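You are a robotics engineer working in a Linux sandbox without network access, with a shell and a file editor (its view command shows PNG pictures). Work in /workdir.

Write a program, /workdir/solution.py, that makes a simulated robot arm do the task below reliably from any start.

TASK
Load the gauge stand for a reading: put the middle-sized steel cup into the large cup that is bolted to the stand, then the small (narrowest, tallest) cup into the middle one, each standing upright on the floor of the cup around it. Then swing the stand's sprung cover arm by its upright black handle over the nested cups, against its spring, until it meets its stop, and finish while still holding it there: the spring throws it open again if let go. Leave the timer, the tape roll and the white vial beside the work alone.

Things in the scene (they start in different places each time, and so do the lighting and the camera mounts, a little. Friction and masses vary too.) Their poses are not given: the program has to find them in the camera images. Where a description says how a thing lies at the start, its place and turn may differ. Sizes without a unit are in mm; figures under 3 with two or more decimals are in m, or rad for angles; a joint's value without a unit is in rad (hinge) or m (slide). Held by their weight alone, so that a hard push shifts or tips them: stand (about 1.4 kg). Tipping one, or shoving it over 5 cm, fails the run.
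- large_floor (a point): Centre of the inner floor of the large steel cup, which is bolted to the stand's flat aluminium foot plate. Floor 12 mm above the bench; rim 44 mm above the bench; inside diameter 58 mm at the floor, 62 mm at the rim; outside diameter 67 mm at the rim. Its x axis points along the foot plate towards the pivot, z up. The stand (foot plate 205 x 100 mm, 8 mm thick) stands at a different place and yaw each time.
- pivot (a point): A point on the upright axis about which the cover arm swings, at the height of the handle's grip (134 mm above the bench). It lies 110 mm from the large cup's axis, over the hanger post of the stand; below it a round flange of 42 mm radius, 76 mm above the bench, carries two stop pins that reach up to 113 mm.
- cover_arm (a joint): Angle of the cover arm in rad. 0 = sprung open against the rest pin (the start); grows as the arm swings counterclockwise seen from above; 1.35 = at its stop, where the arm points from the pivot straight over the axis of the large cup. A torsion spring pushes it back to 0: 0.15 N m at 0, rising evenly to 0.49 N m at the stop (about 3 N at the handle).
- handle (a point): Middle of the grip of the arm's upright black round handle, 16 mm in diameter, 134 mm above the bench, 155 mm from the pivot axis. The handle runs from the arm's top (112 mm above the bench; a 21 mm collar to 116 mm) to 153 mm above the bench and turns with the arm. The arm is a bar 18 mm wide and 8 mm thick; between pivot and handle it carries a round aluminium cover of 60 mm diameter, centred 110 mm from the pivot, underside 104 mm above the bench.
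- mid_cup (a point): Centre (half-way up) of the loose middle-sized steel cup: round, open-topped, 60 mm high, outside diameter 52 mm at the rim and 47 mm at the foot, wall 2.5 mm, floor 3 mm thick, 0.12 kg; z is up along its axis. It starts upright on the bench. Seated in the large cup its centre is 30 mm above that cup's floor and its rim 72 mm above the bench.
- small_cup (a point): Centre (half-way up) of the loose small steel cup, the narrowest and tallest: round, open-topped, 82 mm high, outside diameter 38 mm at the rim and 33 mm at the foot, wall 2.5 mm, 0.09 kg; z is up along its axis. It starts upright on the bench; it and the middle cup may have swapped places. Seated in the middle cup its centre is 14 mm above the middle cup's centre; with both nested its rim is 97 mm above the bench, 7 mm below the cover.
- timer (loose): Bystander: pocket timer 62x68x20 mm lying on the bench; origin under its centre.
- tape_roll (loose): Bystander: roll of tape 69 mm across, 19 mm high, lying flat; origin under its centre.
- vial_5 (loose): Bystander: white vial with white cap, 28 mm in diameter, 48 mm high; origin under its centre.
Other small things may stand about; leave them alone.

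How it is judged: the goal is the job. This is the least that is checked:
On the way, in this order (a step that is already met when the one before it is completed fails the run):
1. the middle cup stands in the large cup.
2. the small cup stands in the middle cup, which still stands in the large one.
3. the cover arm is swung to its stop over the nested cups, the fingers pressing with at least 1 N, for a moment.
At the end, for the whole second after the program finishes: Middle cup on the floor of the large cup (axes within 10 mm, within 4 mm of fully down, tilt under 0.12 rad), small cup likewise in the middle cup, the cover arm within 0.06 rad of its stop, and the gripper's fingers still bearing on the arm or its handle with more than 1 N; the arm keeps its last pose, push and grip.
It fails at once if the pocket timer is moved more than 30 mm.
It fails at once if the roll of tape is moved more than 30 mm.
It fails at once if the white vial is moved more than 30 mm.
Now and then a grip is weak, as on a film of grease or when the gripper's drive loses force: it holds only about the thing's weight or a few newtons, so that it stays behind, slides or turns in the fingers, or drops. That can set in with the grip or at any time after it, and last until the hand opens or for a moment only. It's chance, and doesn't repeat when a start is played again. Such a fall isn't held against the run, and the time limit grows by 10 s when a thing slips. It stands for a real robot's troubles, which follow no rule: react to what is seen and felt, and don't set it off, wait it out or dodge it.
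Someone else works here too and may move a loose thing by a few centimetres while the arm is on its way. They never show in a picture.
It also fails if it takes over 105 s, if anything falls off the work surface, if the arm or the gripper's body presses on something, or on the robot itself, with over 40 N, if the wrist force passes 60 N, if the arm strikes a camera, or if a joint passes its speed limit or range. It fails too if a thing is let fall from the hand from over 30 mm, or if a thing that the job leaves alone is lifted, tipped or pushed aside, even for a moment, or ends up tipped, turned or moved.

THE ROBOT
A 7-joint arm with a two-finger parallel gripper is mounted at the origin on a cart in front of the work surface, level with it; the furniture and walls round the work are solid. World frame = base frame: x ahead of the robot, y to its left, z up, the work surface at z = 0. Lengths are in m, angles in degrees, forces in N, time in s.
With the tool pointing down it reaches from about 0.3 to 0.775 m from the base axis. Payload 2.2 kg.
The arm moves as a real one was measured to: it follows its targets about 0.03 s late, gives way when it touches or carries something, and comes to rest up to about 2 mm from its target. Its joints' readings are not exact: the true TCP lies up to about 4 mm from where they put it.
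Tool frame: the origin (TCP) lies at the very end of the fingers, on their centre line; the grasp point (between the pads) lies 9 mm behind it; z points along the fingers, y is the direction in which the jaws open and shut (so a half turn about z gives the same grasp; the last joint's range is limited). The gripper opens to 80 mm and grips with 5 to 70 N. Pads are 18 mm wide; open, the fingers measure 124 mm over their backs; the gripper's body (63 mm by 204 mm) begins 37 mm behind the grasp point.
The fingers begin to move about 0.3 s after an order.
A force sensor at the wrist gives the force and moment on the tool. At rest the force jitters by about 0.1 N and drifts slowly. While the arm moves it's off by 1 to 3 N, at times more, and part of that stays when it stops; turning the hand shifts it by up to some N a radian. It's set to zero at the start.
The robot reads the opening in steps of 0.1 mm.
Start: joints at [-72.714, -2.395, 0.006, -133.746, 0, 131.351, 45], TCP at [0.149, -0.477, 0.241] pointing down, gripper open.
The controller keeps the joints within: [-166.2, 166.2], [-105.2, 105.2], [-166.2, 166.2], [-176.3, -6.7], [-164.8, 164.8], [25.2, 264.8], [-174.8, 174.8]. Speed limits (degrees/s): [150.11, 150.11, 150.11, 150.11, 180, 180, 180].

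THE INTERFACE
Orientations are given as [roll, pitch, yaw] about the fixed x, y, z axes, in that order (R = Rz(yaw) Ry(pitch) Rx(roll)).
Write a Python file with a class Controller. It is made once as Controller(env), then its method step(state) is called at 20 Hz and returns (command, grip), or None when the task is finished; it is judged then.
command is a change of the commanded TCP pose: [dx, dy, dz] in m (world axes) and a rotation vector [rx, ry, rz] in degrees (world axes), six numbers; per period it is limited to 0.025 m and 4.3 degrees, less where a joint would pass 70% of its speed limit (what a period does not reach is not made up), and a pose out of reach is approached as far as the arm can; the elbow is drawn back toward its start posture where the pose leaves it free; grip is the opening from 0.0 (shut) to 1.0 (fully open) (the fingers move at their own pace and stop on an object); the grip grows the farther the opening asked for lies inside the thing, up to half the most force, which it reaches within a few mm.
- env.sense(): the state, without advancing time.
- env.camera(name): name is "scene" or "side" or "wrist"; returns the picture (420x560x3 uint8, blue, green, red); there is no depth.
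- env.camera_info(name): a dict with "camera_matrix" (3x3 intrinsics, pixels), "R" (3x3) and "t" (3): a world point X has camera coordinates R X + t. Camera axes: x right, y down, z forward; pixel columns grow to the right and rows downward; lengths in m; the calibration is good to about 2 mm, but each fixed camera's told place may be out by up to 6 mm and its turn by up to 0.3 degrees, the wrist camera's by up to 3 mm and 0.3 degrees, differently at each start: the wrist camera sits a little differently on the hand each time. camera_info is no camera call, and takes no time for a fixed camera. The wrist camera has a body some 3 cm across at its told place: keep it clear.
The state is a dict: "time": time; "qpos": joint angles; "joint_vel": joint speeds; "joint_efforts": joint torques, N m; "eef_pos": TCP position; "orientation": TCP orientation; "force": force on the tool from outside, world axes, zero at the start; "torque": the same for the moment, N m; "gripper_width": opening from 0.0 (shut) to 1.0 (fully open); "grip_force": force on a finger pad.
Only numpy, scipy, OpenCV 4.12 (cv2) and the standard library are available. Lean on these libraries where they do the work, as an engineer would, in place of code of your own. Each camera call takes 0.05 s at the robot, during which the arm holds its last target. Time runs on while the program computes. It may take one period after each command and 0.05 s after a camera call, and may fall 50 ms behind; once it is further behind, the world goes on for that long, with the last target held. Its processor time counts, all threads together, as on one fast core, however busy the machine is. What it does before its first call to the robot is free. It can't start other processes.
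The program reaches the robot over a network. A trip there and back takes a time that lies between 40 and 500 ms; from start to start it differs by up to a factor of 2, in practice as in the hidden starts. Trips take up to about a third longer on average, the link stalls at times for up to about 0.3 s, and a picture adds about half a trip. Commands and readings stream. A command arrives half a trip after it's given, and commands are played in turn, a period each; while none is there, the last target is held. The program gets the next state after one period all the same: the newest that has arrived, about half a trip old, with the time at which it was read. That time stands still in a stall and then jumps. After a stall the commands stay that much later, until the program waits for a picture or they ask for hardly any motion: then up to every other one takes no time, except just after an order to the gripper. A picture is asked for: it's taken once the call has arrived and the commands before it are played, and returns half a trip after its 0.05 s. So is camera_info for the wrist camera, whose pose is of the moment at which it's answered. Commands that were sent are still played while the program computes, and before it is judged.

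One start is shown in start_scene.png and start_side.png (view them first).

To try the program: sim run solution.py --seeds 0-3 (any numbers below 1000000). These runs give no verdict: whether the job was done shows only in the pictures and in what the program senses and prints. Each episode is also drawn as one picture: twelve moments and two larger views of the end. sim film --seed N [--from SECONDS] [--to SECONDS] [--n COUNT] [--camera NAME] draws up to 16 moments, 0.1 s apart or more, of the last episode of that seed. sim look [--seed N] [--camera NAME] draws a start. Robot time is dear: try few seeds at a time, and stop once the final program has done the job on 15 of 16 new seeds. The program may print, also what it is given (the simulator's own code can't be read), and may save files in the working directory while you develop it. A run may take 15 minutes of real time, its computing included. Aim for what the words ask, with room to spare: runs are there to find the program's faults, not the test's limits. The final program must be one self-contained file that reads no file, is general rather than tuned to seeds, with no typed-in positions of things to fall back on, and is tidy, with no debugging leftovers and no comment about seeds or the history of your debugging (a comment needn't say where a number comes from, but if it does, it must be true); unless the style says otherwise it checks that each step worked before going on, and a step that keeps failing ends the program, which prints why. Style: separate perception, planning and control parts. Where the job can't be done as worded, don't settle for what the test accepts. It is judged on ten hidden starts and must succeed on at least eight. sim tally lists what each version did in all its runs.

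View /workdir/start_scene.png

View /workdir/start_side.png

```bash
cd /workdir; ls -la; sim --help; sim run --help; sim look --help; sim film --help; nproc; python3 -V
```

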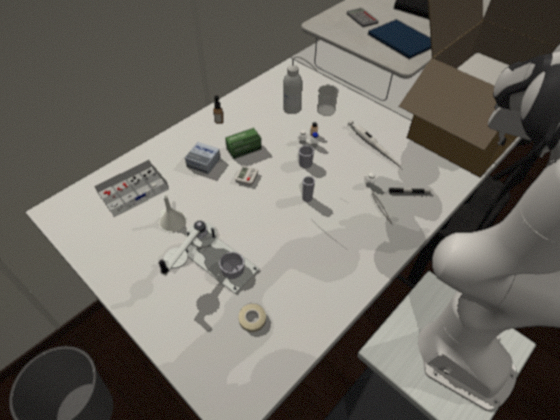

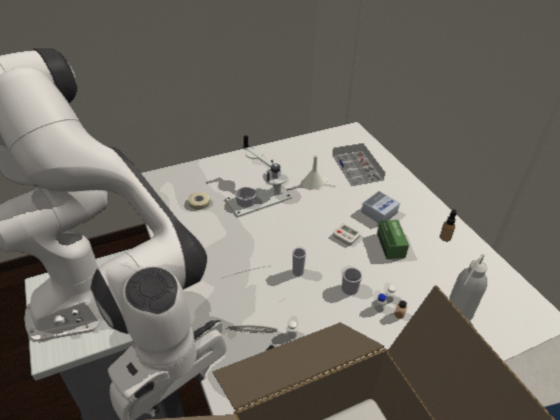

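```text
total 680
drwxr-xr-x  3 agent agent   4096 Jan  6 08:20 .
drwxr-xr-x 23 root  root    4096 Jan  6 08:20 ..
drwxr-xr-x  2 agent agent   4096 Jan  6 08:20 pics
-rw-r--r--  1 agent agent 381151 Jan  1  1970 start_scene.png
-rw-r--r--  1 agent agent 295207 Jan  1  1970 start_side.png
usage: sim [-h] {run,look,film,tally} ...

positional arguments:
  {run,look,film,tally}

options:
  -h, --help            show this help message and exit
usage: sim run [-h] [--seeds SEEDS] [--film] program

positional arguments:
  program

options:
  -h, --help     show this help message and exit
  --seeds SEEDS
  --film
usage: sim look [-h] [--seed SEED] [--camera CAMERA]

options:
  -h, --help       show this help message and exit
  --seed SEED
  --camera CAMERA
usage: sim film [-h] [--seed SEED] [--from START] [--to STOP] [--n N]
                [--camera CAMERA]

options:
  -h, --help       show this help message and exit
  --seed SEED
  --from START
  --to STOP
  --n N
  --camera CAMERA
4
Python 3.13.15
```

```bash
cd /workdir; for s in 0 1 2 3 4 5; do sim look --seed $s; done; sim look --seed 0 --camera wrist; ls pics; sim tally; python3 -c "import matplotlib" ; pip list 2>/dev/null
```

```text
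picture: /workdir/pics/look_1.png
picture: /workdir/pics/look_2.png
picture: /workdir/pics/look_3.png
picture: /workdir/pics/look_4.png
picture: /workdir/pics/look_5.png
picture: /workdir/pics/look_6.png
picture: /workdir/pics/look_7.png
look_1.png
look_2.png
look_3.png
look_4.png
look_5.png
look_6.png
look_7.png
no runs yet
Traceback (most recent call last):
  File "<string>", line 1, in <module>
    import matplotlib
ModuleNotFoundError: No module named 'matplotlib'
```

```bash
cd /workdir; python3 -c "
import cv2,numpy as np
im=[cv2.imread(f'pics/look_{i}.png') for i in range(1,8)]
print([i.shape for i in im])
cv2.imwrite('m.png',np.vstack([np.hstack(im[0:3]),np.hstack(im[3:6])]))
"
```

View /workdir/m.png

View /workdir/pics/look_7.png

```text
[(420, 560, 3), (420, 560, 3), (420, 560, 3), (420, 560, 3), (420, 560, 3), (420, 560, 3), (420, 560, 3)]
```

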